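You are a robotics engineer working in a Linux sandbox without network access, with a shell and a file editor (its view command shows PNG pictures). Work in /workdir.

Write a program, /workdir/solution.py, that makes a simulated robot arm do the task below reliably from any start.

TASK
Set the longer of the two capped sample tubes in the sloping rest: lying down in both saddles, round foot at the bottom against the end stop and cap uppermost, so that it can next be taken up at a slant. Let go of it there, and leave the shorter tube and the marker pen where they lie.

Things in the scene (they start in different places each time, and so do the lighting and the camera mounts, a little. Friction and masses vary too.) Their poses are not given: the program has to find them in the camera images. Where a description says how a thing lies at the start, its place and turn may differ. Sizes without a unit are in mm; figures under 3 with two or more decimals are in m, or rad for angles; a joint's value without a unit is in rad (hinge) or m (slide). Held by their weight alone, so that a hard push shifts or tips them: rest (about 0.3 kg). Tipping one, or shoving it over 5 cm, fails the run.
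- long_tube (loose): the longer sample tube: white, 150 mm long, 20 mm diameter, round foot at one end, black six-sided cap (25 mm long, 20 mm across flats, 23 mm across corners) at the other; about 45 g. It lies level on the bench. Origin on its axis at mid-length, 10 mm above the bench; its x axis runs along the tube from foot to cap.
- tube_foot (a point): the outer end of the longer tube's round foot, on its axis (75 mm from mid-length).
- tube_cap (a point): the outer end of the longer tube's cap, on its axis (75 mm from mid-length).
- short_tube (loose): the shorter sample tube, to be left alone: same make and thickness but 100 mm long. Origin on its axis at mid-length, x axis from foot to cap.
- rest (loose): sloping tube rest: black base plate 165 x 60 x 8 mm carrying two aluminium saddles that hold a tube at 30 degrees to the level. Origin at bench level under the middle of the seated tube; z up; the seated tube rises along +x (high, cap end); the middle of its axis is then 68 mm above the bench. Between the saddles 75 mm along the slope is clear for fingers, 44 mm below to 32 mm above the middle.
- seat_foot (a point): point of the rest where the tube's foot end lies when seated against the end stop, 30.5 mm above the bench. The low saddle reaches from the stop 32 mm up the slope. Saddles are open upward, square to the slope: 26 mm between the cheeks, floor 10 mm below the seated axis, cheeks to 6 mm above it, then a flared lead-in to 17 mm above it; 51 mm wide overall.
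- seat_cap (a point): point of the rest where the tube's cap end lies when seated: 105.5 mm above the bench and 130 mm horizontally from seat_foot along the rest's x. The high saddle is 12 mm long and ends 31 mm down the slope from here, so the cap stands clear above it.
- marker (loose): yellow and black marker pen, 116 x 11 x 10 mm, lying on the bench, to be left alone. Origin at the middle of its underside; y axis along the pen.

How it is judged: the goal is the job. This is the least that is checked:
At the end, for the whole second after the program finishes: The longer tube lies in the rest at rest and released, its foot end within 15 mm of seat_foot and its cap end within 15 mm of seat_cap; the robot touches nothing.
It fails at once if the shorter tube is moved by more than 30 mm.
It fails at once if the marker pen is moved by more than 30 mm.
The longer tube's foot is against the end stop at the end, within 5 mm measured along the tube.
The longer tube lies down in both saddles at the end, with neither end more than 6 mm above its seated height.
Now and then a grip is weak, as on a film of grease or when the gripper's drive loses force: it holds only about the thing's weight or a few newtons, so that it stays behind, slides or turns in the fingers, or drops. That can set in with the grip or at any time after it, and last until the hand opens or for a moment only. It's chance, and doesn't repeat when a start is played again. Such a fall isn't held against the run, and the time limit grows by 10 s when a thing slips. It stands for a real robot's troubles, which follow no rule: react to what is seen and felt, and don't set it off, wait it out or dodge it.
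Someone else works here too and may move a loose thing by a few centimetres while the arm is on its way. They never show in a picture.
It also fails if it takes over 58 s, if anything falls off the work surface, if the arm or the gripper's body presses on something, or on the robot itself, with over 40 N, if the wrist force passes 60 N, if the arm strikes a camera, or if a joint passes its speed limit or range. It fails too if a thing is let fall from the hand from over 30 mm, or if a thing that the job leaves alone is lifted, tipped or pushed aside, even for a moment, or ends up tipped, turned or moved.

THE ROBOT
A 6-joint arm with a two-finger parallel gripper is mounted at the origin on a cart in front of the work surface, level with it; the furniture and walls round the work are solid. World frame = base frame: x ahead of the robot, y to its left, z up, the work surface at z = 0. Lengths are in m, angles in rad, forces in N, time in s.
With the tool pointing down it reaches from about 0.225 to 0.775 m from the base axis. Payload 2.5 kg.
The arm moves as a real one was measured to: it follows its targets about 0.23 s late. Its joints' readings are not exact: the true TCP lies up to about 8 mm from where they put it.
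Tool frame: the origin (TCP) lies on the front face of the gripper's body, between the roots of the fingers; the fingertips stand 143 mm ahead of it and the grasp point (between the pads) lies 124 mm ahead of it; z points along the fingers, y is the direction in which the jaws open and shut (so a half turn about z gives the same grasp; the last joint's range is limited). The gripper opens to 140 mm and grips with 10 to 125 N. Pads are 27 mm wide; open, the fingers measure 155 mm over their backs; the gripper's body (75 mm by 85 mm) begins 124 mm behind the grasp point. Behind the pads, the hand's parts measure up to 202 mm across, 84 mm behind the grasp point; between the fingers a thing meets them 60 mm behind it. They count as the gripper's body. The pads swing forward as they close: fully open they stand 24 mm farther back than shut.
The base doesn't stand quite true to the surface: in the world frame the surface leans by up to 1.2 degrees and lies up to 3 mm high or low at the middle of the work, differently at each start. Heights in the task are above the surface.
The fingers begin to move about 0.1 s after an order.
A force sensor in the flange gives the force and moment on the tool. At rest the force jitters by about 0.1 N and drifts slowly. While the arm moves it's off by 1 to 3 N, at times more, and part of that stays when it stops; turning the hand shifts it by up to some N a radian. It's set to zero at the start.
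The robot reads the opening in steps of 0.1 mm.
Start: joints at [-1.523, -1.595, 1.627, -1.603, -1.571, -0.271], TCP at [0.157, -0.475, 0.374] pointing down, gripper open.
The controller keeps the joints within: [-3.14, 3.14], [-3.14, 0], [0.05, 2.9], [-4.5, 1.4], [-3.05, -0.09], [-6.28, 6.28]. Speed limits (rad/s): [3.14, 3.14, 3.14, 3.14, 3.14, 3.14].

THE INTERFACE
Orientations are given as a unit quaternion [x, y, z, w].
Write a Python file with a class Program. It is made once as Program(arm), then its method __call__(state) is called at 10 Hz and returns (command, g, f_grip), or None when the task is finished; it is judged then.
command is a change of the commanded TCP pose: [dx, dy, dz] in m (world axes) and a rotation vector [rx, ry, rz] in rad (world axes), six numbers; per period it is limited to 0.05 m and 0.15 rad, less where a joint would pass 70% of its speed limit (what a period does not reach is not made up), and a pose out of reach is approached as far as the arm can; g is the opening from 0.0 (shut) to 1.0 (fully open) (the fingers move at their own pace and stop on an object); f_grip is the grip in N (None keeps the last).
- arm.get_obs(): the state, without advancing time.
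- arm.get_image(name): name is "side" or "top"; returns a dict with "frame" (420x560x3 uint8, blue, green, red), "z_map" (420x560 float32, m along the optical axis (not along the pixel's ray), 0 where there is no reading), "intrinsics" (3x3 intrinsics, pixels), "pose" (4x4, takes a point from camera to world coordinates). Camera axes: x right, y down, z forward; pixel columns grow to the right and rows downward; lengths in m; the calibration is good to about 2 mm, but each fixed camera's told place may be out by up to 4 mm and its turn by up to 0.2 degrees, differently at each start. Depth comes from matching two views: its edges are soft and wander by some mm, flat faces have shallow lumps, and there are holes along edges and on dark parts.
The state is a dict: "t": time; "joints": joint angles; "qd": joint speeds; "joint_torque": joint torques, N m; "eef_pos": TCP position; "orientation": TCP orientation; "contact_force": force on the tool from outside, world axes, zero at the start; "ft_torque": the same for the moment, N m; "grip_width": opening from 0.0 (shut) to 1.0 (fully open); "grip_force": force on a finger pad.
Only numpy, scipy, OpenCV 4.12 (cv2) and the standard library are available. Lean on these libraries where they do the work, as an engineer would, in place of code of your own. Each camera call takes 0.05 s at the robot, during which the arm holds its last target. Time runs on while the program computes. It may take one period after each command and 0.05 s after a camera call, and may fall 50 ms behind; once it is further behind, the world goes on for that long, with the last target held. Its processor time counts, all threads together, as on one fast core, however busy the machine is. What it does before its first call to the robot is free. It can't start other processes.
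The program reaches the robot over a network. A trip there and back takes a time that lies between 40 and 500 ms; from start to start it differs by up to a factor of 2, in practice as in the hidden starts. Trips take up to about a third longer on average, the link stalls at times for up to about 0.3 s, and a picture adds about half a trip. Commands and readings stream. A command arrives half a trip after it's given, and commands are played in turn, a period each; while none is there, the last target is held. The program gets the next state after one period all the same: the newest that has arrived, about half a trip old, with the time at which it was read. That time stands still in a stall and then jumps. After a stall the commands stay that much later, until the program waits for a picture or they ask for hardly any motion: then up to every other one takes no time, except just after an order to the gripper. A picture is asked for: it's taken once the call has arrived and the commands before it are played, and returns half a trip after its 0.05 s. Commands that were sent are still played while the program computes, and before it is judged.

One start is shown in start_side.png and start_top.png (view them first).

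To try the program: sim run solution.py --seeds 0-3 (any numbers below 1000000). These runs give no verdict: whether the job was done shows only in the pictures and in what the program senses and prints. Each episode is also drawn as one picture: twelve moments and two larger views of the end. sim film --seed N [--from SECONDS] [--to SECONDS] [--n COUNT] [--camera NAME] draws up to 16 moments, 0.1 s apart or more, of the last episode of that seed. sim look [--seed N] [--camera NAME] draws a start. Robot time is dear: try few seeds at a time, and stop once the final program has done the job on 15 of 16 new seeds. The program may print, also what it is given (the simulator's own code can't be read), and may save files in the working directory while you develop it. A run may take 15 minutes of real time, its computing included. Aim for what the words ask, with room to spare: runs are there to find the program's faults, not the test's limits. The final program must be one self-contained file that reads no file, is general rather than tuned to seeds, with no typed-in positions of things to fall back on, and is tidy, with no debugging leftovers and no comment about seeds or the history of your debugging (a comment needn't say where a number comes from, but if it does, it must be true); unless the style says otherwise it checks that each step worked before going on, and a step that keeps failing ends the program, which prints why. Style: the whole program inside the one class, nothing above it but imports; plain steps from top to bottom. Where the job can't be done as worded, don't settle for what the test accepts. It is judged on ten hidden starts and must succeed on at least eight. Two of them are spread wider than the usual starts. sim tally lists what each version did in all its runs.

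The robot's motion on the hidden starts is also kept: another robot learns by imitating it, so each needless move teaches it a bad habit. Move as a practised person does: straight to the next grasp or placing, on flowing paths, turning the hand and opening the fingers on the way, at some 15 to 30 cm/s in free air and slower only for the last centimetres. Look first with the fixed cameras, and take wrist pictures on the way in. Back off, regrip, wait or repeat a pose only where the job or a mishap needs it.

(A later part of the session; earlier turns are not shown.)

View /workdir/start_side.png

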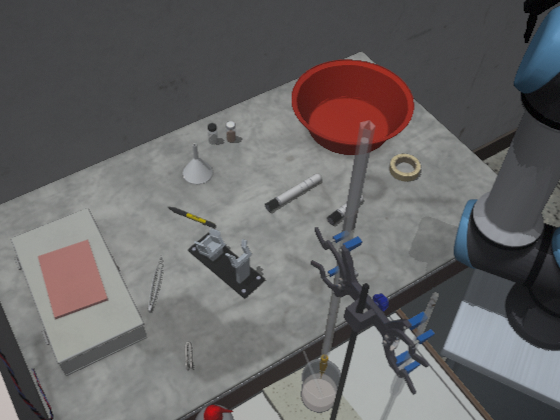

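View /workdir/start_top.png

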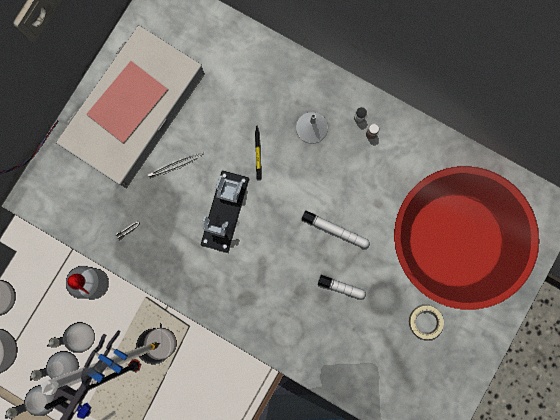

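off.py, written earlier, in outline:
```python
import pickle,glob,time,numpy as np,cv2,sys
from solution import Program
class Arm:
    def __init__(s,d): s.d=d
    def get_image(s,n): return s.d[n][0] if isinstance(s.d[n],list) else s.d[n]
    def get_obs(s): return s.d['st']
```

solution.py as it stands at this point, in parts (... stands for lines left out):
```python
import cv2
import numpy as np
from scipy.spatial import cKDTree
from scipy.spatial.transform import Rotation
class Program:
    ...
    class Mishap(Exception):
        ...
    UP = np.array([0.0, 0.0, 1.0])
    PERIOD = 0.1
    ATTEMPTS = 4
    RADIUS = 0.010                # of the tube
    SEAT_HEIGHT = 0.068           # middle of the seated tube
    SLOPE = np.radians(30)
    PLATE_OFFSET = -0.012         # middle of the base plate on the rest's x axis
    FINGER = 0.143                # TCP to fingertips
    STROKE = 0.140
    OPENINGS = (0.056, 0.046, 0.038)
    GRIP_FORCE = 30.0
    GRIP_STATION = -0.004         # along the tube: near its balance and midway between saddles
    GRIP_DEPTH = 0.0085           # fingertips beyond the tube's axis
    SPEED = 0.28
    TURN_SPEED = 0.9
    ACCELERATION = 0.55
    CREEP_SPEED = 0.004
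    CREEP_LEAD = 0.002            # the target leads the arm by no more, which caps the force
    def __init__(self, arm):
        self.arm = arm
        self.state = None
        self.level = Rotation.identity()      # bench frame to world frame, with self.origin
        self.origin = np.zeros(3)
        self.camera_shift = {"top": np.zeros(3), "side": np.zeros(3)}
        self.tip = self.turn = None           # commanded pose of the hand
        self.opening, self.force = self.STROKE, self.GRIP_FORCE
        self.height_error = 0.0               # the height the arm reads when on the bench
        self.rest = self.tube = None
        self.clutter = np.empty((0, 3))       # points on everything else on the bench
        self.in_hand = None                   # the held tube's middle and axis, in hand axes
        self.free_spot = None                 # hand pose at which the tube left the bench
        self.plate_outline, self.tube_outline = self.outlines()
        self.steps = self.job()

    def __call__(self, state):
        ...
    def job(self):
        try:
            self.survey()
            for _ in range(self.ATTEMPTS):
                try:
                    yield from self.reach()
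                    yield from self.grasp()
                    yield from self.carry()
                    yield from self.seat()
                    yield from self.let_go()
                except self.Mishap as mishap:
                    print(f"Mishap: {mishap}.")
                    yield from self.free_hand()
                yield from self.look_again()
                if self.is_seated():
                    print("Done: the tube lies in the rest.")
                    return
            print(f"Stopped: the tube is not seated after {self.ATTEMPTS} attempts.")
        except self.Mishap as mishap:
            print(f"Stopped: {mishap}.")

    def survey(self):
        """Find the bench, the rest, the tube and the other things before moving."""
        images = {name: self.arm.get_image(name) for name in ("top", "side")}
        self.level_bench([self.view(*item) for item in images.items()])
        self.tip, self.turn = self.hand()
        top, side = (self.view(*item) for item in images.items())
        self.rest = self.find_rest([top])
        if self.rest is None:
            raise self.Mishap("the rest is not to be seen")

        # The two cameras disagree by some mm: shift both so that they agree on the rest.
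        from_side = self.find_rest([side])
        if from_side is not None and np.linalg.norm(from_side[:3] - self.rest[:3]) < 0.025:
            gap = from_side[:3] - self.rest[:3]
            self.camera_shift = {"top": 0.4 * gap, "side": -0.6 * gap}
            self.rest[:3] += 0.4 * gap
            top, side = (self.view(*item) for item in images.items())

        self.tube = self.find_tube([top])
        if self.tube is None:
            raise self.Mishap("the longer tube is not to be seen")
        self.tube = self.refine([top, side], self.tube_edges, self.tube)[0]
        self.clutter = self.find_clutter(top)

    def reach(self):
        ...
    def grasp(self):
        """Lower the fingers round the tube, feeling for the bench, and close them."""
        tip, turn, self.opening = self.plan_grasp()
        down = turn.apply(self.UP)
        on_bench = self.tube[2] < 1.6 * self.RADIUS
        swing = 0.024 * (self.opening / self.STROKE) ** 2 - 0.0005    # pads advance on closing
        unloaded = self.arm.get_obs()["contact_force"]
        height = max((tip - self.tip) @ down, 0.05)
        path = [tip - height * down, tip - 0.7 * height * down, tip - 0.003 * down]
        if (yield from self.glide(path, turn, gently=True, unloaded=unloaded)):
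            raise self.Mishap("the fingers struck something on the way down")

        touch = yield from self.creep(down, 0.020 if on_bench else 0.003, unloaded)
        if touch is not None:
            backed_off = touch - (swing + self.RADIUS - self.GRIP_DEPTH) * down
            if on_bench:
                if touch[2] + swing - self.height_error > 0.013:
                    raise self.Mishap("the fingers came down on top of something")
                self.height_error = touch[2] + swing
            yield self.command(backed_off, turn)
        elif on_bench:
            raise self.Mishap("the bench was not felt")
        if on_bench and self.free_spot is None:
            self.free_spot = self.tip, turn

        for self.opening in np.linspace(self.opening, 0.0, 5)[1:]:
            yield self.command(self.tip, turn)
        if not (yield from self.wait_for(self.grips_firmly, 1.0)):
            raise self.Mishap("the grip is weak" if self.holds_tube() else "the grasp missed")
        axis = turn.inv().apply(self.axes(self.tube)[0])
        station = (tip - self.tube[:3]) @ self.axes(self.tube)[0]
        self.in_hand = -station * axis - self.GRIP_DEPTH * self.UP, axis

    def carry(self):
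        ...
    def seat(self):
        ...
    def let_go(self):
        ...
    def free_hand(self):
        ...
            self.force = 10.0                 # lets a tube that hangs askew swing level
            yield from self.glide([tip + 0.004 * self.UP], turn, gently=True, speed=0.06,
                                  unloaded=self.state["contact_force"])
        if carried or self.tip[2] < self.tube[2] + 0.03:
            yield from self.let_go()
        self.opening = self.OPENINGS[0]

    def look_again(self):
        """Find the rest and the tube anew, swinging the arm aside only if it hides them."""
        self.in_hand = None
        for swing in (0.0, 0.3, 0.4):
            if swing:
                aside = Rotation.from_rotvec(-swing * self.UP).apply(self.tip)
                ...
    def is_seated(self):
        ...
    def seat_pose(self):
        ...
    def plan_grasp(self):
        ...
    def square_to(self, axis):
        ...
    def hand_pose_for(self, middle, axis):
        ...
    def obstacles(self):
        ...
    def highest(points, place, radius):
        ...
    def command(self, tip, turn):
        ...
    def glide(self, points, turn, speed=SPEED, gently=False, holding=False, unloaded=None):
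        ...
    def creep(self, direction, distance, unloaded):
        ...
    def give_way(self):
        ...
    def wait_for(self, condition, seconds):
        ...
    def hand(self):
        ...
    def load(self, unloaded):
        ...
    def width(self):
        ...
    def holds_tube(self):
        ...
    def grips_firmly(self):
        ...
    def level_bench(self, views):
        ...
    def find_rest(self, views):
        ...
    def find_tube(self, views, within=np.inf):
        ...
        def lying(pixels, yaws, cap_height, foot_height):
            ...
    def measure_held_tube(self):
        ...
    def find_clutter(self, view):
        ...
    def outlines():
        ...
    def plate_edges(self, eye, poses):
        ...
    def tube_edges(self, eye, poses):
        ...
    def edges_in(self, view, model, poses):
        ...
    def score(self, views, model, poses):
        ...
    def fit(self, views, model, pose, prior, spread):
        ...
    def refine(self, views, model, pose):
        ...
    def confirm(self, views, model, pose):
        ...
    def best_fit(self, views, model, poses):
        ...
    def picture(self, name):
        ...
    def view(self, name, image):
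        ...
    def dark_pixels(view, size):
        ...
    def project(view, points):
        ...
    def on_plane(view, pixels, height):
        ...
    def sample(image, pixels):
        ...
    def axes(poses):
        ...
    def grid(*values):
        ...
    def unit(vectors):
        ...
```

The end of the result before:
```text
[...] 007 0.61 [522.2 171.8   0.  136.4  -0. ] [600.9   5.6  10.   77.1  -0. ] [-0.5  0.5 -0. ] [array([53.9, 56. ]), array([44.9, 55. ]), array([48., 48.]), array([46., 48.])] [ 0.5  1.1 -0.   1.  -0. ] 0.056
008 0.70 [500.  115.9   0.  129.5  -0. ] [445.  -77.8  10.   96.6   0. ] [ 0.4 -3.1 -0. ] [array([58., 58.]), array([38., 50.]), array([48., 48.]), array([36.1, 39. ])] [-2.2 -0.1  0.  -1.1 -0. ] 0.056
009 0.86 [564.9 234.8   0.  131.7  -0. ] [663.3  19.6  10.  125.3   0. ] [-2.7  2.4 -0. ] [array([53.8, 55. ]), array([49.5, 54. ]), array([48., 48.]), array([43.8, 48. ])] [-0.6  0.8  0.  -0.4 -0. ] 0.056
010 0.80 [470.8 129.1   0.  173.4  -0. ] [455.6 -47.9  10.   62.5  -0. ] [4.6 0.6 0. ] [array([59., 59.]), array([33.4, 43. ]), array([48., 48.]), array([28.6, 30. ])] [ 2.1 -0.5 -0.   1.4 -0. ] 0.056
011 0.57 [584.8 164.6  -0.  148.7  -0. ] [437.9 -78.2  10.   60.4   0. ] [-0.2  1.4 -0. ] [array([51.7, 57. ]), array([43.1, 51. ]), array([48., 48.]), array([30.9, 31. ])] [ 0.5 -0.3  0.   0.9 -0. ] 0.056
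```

```bash
cd /workdir; cat > devtail.py <<'E'

import pickle, os
Base = Program
class Program(Base):
    def __init__(s, arm):
        s.log=[]; s.pics=[]; s.ph=''; s.id=None
        class A:
            def get_obs(_): return arm.get_obs()
            def get_image(_, n):
                im=arm.get_image(n)
                snap={k:(v.copy() if isinstance(v,np.ndarray) else v) for k,v in s.__dict__.items() if k in('level','origin','camera_shift','tip','turn','height_error','rest','tube','clutter','in_hand','opening')}
                s.pics.append(dict(n=n,im=im,st=arm.get_obs(),ph=s.ph,snap=snap)); return im
        Base.__init__(s,A())
        for n in ('reach','grasp','carry','seat','let_go','free_hand','look_again'): s.wrap(n)
    def wrap(s,n):
        f=getattr(s,n)
        def g():
            s.ph=n; t=s.state['t']; s.tl=getattr(s,'tl','')+' %s@%.1f'%(n,t)
            if n=='look_again': s.dump()
            yield from f()
            if n=='grasp': print('herr %.1f'%(s.height_error*1e3),'tube',(s.tube*[1e3,1e3,1e3,57.3,57.3]).round(1))
            if n=='seat':
                a=s.axes(s.seat_pose()); tip=s.hand_pose_for(s.seat_pose()[:3],a[0])[0]
                print('inhand',(s.in_hand[0]*1e3).round(1),s.in_hand[1].round(3),'end dz %.1f'%((s.tip-tip)[2]*1e3)); s.r0=s.rest.copy()
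        setattr(s,n,g)
    def is_seated(s):
        seat=s.seat_pose();a=s.axes(seat);h=.075*(s.axes(s.tube)[0]-a[0])
        print('ends',((s.tube[:3]-seat[:3]+np.array([-h,h]))@a.T*1e3).round(1).tolist(),'rest moved',((s.rest-getattr(s,'r0',s.rest))[[0,1,3]]*[1e3,1e3,57.3]).round(1))
        return Base.is_seated(s)
    def dump(s):
        if s.state['t']>0 and s.rest is not None: pass
    def __call__(s, st):
        c=Base.__call__(s,st)
        if s.id is None:
            s.id='%d_%d'%(s.rest[0]*1e3,s.rest[1]*1e3); print('id',s.id); s.f=open('/workdir/data/r%s.txt'%s.id,'w')
        s.f.write('%.2f %s %s %s %s %.1f %.1f\n'%(st['t'],s.ph,(s.tip*1e3).round(1),(s.hand()[0]*1e3).round(1),st['contact_force'].round(1),st['grip_width']*140,st['grip_force'])); s.f.flush()
        if c is None:
            print(s.tl,'end@%.1f'%st['t']); pickle.dump(s.pics,open('/workdir/data/r%s.pkl'%s.id,'wb'))
        return c
E
cat > dev.sh <<'E'
cat solution.py devtail.py > dev.py; sim run dev.py --seeds $1 | grep -v -e '^  printed' | sed 's/(forces smoothed.*limit)//'
E
sh dev.sh 0-2
```

```text
seed 0: ran (19.51 s, 0.38 s of it while the program computed)
  peaks : {'wrist_N': 31.4, 'joint_speed': 0.47}
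    id 578_223
    herr 5.2 tube [466.7 -75.3  10.   52.3  -0. ]
    inhand [-2.8 -7.7 -8.2] [-1.    -0.001  0.002] end dz 4.0
    ends [[-2.6, 2.5, 0.8], [-2.6, -1.1, 2.7]] rest moved [-0.1 -0.  -0. ]
    Done: the tube lies in the rest.
     reach@0.0 grasp@3.6 carry@8.5 seat@11.6 let_go@15.5 look_again@17.0 end@17.0
seed 1: ran (16.82 s, 0.38 s of it while the program computed)
  peaks : {'wrist_N': 22.78, 'joint_speed': 0.25}
    id 500_164
    herr 5.2 tube [588.6 -22.   10.   96.3   0. ]
    inhand [ 0.7 -4.3 -6.4] [-1.     0.006  0.023] end dz 3.4
    ends [[-2.8, 1.1, -3.3], [-2.9, -1.5, 3.4]] rest moved [-0.1 -0.3 -0.3]
    Done: the tube lies in the rest.
     reach@0.0 grasp@3.8 carry@7.8 seat@9.9 let_go@13.4 look_again@14.7 end@14.7
seed 2: ran (17.47 s, 0.46 s of it while the program computed)
  peaks : {'wrist_N': 39.53, 'joint_speed': 0.37}; upsets: ['long_tube was moved 19 mm at 3.2 s']
    id 528_190
    herr 3.1 tube [473.2 -51.8  10.   66.8  -0. ]
    inhand [  1.2  -8.9 -10.2] [-1.    -0.003  0.003] end dz 4.8
    ends [[-1.6, 0.5, 3.9], [-1.6, 0.2, 1.9]] rest moved [ 0.1 -0.1  0.1]
    Done: the tube lies in the rest.
     reach@0.0 grasp@3.6 carry@8.7 seat@11.1 let_go@14.1 look_again@15.4 end@15.4
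seed 0 drawn, picture: /workdir/pics/film_19_0.png
seed 1 drawn, picture: /workdir/pics/film_19_1.png
seed 2 drawn, picture: /workdir/pics/film_19_2.png
3 run
```

```bash
cd /workdir; cat > rep.py <<'E'
from off import *
def load(pics,i):
    p=Program(None); p.__dict__.update(pics[i]['snap']); p.state=pics[i]['st']
    grp=[pics[i]]+([pics[i+1]] if i+1<len(pics) and pics[i+1]['n']=='side' else [])
    d={g['n']:g['im'] for g in grp}; d['st']=grp[-1]['st']; p.arm=Arm(d); return p,grp
def held(p):
    tip,turn=p.hand(); m=tip-p.height_error*p.UP+turn.apply(p.in_hand[0]); a=turn.apply(p.in_hand[1]); return np.r_[m,np.arctan2(a[1],a[0]),np.arcsin(a[2])]
if __name__=='__main__':
  rows=[]
  for id in sys.argv[1:]:
    pics=pickle.load(open('data/r%s.pkl'%id,'rb'));T=[]
    for i in range(2,len(pics)):
        if pics[i]['n']!='top': continue
        p,grp=load(pics,i); vs=[p.view(g['n'],g['im']) for g in grp]; ph=pics[i]['ph'];t=time.process_time()
        if ph=='seat':
            p.state=grp[-1]['st'];e=held(p)
            try: p.measure_held_tube()
            except p.Mishap as m: print(m)
            tube=held(p); print('   off',(tube-e)*U,'moving',(grp[0]['st']['eef_pos']-grp[1]['st']['eef_pos'])*1e3)
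        else:
            r=p.find_rest(vs) if ph!='reach' else None
            if r is not None: p.rest=r
            tube=p.confirm(vs,p.tube_edges,p.tube) if len(vs)==1 else p.find_tube(vs,.08 if ph=='reach' else np.inf)
        print(id,ph,'%.2f'%(time.process_time()-t),None if tube is None else tube*U,[np.ravel(p.score([v],m,x[None])) for m,x in((p.plate_edges,p.rest),(p.tube_edges,tube)) for v in vs if x is not None])
        if len(vs)==2: T.append(draw(p,zip(vs,[g['im']['frame'] for g in grp]),[(p.tube_edges,tube),(p.plate_edges,p.rest)],4,55,(p.tube if tube is None else tube)[:3]))
    rows+=T
  if len(rows)%2: rows.append(0*rows[0])
  cv2.imwrite('v.png',np.vstack([np.hstack(rows[i:i+2]) for i in range(0,len(rows),2)]))
E
export OMP_NUM_THREADS=1; python3 rep.py 578_223 500_164 528_190; awk '$2!="reach"' data/r528_190.txt
```

View /workdir/v.png

```text
578_223 reach 0.01 [466.7 -75.3  10.   52.3  -0. ] [array([51.7, 56. ]), array([43., 43.])]
   off [ 2.2  7.4 -0.9 -0.1 -0.1] moving [-0.1 -0.2  0.1]
578_223 seat 0.21 [570.8 172.2 122.1 170.2  29.9] [array([22.6, 27. ]), array([47.1, 54. ]), array([32., 33.]), array([29.2, 44. ])]
578_223 look_again 0.02 [581.7 222.7  68.2 168.6  30.7] [array([43.7, 44. ]), array([39.8, 45. ]), array([32.4, 44. ]), array([24.4, 48. ])]
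500_164 reach 0.01 [588.6 -22.   10.   96.3   0. ] [array([56.7, 58. ]), array([27., 33.])]
   off [ 4.5  2.6 -4.1  0.4 -1.3] moving [ 0.2 -0.2  0.2]
500_164 seat 0.24 [480.2 112.  118.8 156.   28.7] [array([31.7, 33. ]), array([44.3, 56. ]), array([30.4, 36. ]), array([12.8, 39. ])]
500_164 look_again 0.02 [502.6 163.   66.6 154.1  32.5] [array([36.8, 40. ]), array([43., 43.]), array([37.9, 44. ]), array([24.8, 48. ])]
528_190 reach 0.05 [473.2 -51.8  10.   66.8  -0. ] [array([57., 57.]), array([45.2, 57. ]), array([38., 38.]), array([41., 41.])]
   off [ 9.1  5.1 -1.1 -0.2 -0.2] moving [-0.1 -0.3  0.1]
528_190 seat 0.28 [507.5 143.7 121.9 149.9  29.8] [array([23., 23.]), array([46.3, 56. ]), array([37., 37.]), array([22.2, 42. ])]
528_190 look_again 0.02 [530.8 189.1  69.7 149.9  29.2] [array([33., 33.]), array([36.6, 45. ]), array([44., 44.]), array([32.6, 47. ])]
3.58 grasp [434.6 -78.   71.5] [420.8 -97.5 101.1] [-0.9 -1.4  0.4] 56.0 0.0
4.31 grasp [441.  -74.1  71.1] [432.4 -79.4  71.7] [-1.3 -1.7  0.4] 56.0 0.0
4.40 grasp [451.5 -67.7  69. ] [432.4 -79.4  71.6] [-1.1 -1.5  0.3] 56.0 0.0
4.53 grasp [464.  -60.1  60.1] [432.6 -79.2  71.5] [-1.3 -1.5  0.6] 56.0 0.0
4.62 grasp [469.5 -56.8  46.4] [433.9 -78.5  71.5] [-1.7 -2.   0.3] 56.0 0.0
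4.72 grasp [471.  -55.9  35.1] [437.1 -76.5  71.3] [-1.5 -1.9  0.3] 56.0 0.0
4.73 grasp [471.4 -55.6  26.5] [437.5 -76.3  71.3] [-1.3 -1.8  0.8] 56.0 0.0
4.92 grasp [471.6 -55.5  20. ] [451.  -68.5  67.1] [-1.6 -2.   0.3] 56.0 0.0
5.02 grasp [471.6 -55.5  15.2] [459.4 -63.5  59.7] [-1.5 -1.  -0.8] 56.0 0.0
5.09 grasp [471.6 -55.5  11.5] [463.7 -60.6  53.8] [-0.9 -1.7 -0.6] 56.0 0.0
5.19 grasp [471.6 -55.5   8.8] [467.6 -58.3  45.5] [-1.  -1.4 -0.3] 56.0 0.0
5.33 grasp [471.6 -55.5   6.7] [470.1 -56.6  33.9] [-0.9 -1.3 -0. ] 56.0 0.0
5.42 grasp [471.6 -55.5   5.2] [470.9 -56.   26.4] [-1.5 -0.8  0.1] 56.0 0.0
5.53 grasp [471.6 -55.5   4.5] [471.3 -55.7  20.3] [-2.3 -1.3 -0. ] 56.0 0.0
5.61 grasp [471.6 -55.5   4.5] [471.5 -55.6  16.3] [-1.4 -1.3  0.1] 56.0 0.0
5.71 grasp [471.6 -55.5   4.5] [471.6 -55.5  12.4] [-0.8 -1.8  0.5] 56.0 0.0
5.81 grasp [471.6 -55.5   4.5] [471.6 -55.5   9.5] [-1.4 -1.4  0.1] 56.0 0.0
5.92 grasp [471.6 -55.5   4.5] [471.6 -55.5   7. ] [-2.1 -1.7  0.6] 56.0 0.0
6.03 grasp [471.6 -55.5   4.1] [471.6 -55.5   5.7] [-1.3 -1.2  0.4] 56.0 0.0
6.12 grasp [471.6 -55.5   3.7] [471.6 -55.5   5.1] [-1.5 -1.3  0.1] 56.0 0.0
6.18 grasp [471.6 -55.5   3.3] [471.6 -55.5   4.8] [-1.4 -1.2  0.2] 56.0 0.0
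6.32 grasp [471.6 -55.5   2.9] [471.6 -55.5   4.6] [-1.2 -1.6  0.2] 56.0 0.0
6.40 grasp [471.6 -55.5   2.5] [471.6 -55.5   4.5] [-1.5 -1.7  0.3] 56.0 0.0
6.53 grasp [471.6 -55.5   2.3] [471.6 -55.5   4.3] [-1.4 -1.7  0.1] 56.0 0.0
6.62 grasp [471.6 -55.5   2. ] [471.6 -55.5   4. ] [-1.3 -1.7  0.4] 56.0 0.0
6.72 grasp [471.6 -55.5   1.6] [471.6 -55.5   3.6] [-1.4 -1.2  0.1] 56.0 0.0
6.83 grasp [471.6 -55.5   1.2] [471.6 -55.5   3.2] [-1.2 -1.5  0.5] 56.0 0.0
6.92 grasp [471.6 -55.5   0.8] [471.6 -55.5   2.8] [-1.  -1.1  0.5] 56.0 0.0
7.03 grasp [471.6 -55.5   0.5] [471.6 -55.5   2.5] [-1.2 -1.1  0.3] 56.0 0.0
7.12 grasp [ 4.716e+02 -5.550e+01  2.000e-01] [471.6 -55.5   2.2] [-1.2 -1.4  0.4] 56.0 0.0
7.22 grasp [ 4.716e+02 -5.550e+01 -1.000e-01] [471.6 -55.5   1.9] [-1.7 -1.3  0.3] 56.0 0.0
7.29 grasp [ 4.716e+02 -5.550e+01 -4.000e-01] [471.6 -55.5   1.6] [-1.8 -1.5  0.5] 56.0 0.0
7.41 grasp [471.6 -55.5  -0.8] [471.6 -55.5   1.2] [-1.7 -1.1  0.6] 56.0 0.0
7.53 grasp [471.6 -55.5  -1.2] [471.6 -55.5   0.8] [-1.3 -1.2  0.6] 56.0 0.0
7.62 grasp [471.6 -55.5  -1.5] [471.6 -55.5   0.5] [-1.7 -1.3  0.2] 56.0 0.0
7.72 grasp [471.6 -55.5  -1.8] [ 4.716e+02 -5.550e+01  2.000e-01] [-1.4 -1.5  0. ] 56.0 0.0
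7.79 grasp [471.6 -55.5  -2. ] [471.6 -55.5  -0. ] [-1.6 -1.2  0.2] 56.0 0.0
7.92 grasp [471.6 -55.5   4.6] [ 4.717e+02 -5.550e+01 -3.000e-01] [-5.7  0.2 11.6] 56.0 5.8
8.01 grasp [471.6 -55.5   4.6] [ 4.717e+02 -5.550e+01 -3.000e-01] [-8.6  1.1 19.9] 56.1 9.8
8.10 grasp [471.6 -55.5   4.6] [ 4.718e+02 -5.550e+01 -4.000e-01] [-11.8   1.8  28.7] 56.1 14.1
8.22 grasp [471.6 -55.5   4.6] [ 4.719e+02 -5.560e+01 -4.000e-01] [-15.6   2.9  38.2] 56.1 19.0
8.32 grasp [471.6 -55.5   4.6] [ 4.717e+02 -5.550e+01 -2.000e-01] [-4.2 -0.5  4.6] 56.1 2.3
8.41 grasp [471.6 -55.5   4.6] [471.7 -55.5   1.1] [-0.9 -1.5  0.2] 51.9 0.0
8.47 grasp [471.6 -55.5   4.6] [471.7 -55.5   2.4] [-0.7 -1.8  0.1] 42.2 0.0
8.62 grasp [471.6 -55.5   4.6] [471.7 -55.5   3.9] [-1.1 -2.3  1.6] 20.2 1.4
8.72 carry [471.6 -55.4   7.4] [471.6 -55.5   4.3] [-1.2 -1.6 -1.1] 17.8 31.1
8.82 carry [471.7 -55.2  15.6] [471.6 -55.5   4.4] [-1.  -1.8 -0.9] 17.8 31.1
8.88 carry [471.8 -54.   29.2] [471.6 -55.5   4.5] [-1.1 -1.7 -1. ] 17.8 31.1
9.00 carry [472.3 -50.7  48.1] [471.6 -55.4   4.5] [-1.1 -1.6 -1. ] 17.8 31.1
9.12 carry [473.1 -44.5  67.2] [471.5 -55.4   4.8] [-1.2 -1.5 -0.5] 17.8 31.1
9.22 carry [474.  -37.8  81.1] [471.5 -55.4   6.9] [-0.8 -1.7 -2.3] 17.8 31.1
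9.31 carry [475.  -30.6  92.1] [471.5 -55.2  11.1] [-1.1 -1.4 -1.5] 17.8 31.1
9.40 carry [476.  -22.9 101.2] [471.6 -54.6  19.2] [-1.4 -1.1 -1.2] 17.8 31.1
9.53 carry [477.1 -14.7 108.9] [472.4 -52.   36.2] [-1.8 -2.3 -2.2] 17.8 31.1
9.61 carry [478.3  -6.1 115.4] [473.1 -48.7  49.6] [-1.1 -2.5 -1. ] 17.8 31.1
9.62 carry [479.5   2.9 120.9] [473.2 -48.3  51. ] [-1.6 -2.  -1.4] 17.8 31.1
9.80 carry [480.7  12.2 125.3] [474.7 -37.7  77.4] [-0.6 -2.4 -1.1] 17.8 31.1
9.87 carry [482.   21.9 129. ] [475.3 -33.1  85.3] [-1.1 -1.3 -1.2] 17.8 31.1
10.03 carry [483.4  32.  131.8] [476.7 -21.1 100.8] [-0.8 -0.  -0.1] 17.8 31.1
10.08 carry [484.8  42.6 133.9] [477.3 -16.4 105.5] [-0.5 -1.5 -0.7] 17.8 31.1
10.22 carry [486.3  53.8 135.1] [478.8  -4.2 115.1] [-0.3 -1.7 -1.1] 17.8 31.1
10.32 carry [487.9  65.8 135.5] [480.    4.8 120.5] [ 0.7 -1.7 -2. ] 17.8 31.1
10.40 carry [489.7  79.1 134.9] [481.   11.8 124. ] [-0.5 -0.8 -1.6] 17.8 31.1
10.53 carry [491.8  94.6 132.8] [482.6  24.  128.6] [ 0.4 -0.1 -1.8] 17.8 31.1
10.62 carry [494.  111.1 128.8] [484.   34.3 131.4] [ 0.6 -0.1 -1.8] 17.8 31.1
10.72 carry [495.7 123.7 124.3] [485.4  45.1 133.3] [ 0.3  0.7 -1.5] 17.8 31.1
10.82 carry [496.8 132.3 120.4] [486.9  55.6 134.4] [ 0.4 -0.8 -1. ] 17.8 31.1
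10.92 carry [497.5 137.4 117.7] [488.6  68.1 134.6] [ 0.2  0.1 -0.3] 17.8 31.1
11.02 carry [497.7 139.  116.7] [490.6  82.  133.6] [ 0.1  0.6 -1. ] 17.8 31.1
11.12 seat [497.7 139.  116.7] [492.7  96.8 131.1] [-0.8  1.6 -1.2] 17.8 31.1
11.22 seat [497.7 139.  116.7] [494.6 111.6 127.3] [ 0.9  1.  -1.1] 17.8 31.1
11.32 seat [497.7 139.  116.7] [495.9 122.5 123.6] [-0.1  1.4 -2. ] 17.8 31.1
11.42 seat [499.7 140.8 116.5] [497.7 139.  116.7] [ 1.2  2.  -1.3] 17.8 31.1
12.31 seat [505.6 146.1 115.8] [497.7 139.  116.7] [ 0.8  1.1 -1.5] 17.8 31.1
12.40 seat [515.1 155.1 113.7] [497.7 139.  116.7] [ 0.8  1.1 -1.3] 17.8 31.1
12.48 seat [525.5 167.3 108.1] [497.7 139.  116.7] [ 0.8  1.1 -1.4] 17.8 31.1
12.60 seat [528.7 176.1  98.8] [498.3 139.6 116.6] [-0.1  0.6 -1.8] 17.8 31.1
12.71 seat [526.9 180.4  90. ] [501.1 141.9 116.4] [-0.   0.7 -0.8] 17.8 31.1
12.78 seat [524.5 182.5  83.2] [504.4 144.9 115.8] [ 0.3  1.8 -1.4] 17.8 31.1
12.85 seat [522.6 183.8  78.2] [509.5 149.8 114.6] [ 0.1  2.  -0.5] 17.8 31.1
12.97 seat [521.2 184.7  74.4] [518.6 159.9 110.1] [ 0.8  1.  -1. ] 17.8 31.1
13.11 seat [520.2 185.3  71.5] [524.6 171.4 100.4] [ 1.4  1.7 -1.2] 17.8 31.1
13.21 seat [519.4 185.7  69.4] [525.2 176.8  92.8] [ 0.9  1.4 -1.9] 17.8 31.1
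13.28 seat [518.9 186.   67.8] [524.8 179.3  88.3] [ 0.9  2.7 -1.3] 17.8 31.1
13.35 seat [518.6 186.2  66.9] [523.8 181.3  83.7] [ 0.6  1.5 -2.4] 17.8 31.1
13.51 seat [518.6 186.2  66.9] [521.8 183.9  76.4] [ 0.6  1.9 -1.2] 17.8 31.1
13.57 seat [518.6 186.2  66.9] [521.1 184.5  74.4] [ 0.2  1.9 -1.7] 17.8 31.1
13.71 seat [518.6 186.2  66.9] [519.9 185.4  70.7] [ 0.2  1.3 -1.5] 17.8 31.1
13.78 seat [518.6 186.2  66.9] [519.4 185.7  69.3] [ 1.   1.8 -1.4] 17.8 31.1
13.88 seat [518.6 186.2  66.5] [519.  186.   67.9] [ 0.7  1.7 -1.5] 17.8 31.1
13.97 seat [518.6 186.2  67.6] [519.  186.   67.6] [ 2.3 -0.   4.6] 17.8 31.7
14.10 let_go [518.6 186.2  67.6] [519.1 186.1  67.5] [ 2.8 -0.6  7.3] 17.8 31.9
14.21 let_go [518.6 186.2  67.6] [519.1 186.1  67.5] [ 2.7 -0.7  7.9] 17.8 31.9
14.28 let_go [518.6 186.2  67.6] [519.1 186.1  67.4] [ 3.3 -0.7  8.7] 17.8 32.0
14.40 let_go [518.6 186.2  67.6] [519.1 186.1  67.5] [ 3.2 -0.4  6.3] 17.8 31.9
14.51 let_go [519.6 185.6  69.6] [518.7 186.2  67.4] [ 0.7  1.6 -1.2] 33.9 0.0
14.58 let_go [522.6 183.9  75.8] [518.6 186.2  67.4] [ 0.7  1.7 -1.1] 45.8 0.0
14.71 let_go [527.2 181.2  86.2] [518.6 186.2  67.5] [ 1.   1.8 -1. ] 46.0 0.0
14.81 let_go [532.8 178.  100.9] [518.6 186.2  67.6] [ 0.8  1.7 -1.3] 46.0 0.0
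14.89 let_go [536.9 175.6 114.9] [518.8 186.1  67.9] [ 0.6  1.9 -1.2] 46.0 0.0
15.01 let_go [539.2 174.3 126.1] [519.9 185.4  70.3] [-0.1  1.7 -1.3] 46.0 0.0
15.11 let_go [540.1 173.7 134.3] [522.3 184.   75.5] [-0.9  2.1 -1.7] 46.0 0.0
15.20 let_go [540.3 173.6 139.2] [525.8 182.1  83.5] [ 0.8  2.8 -2.2] 46.0 0.0
15.31 let_go [540.4 173.6 140.8] [530.7 179.3  95.9] [ 0.2  1.7 -0.7] 46.0 0.0
15.39 look_again [540.4 173.6 140.8] [534.1 177.4 106.2] [ 0.   1.2 -0.8] 46.0 0.0
```

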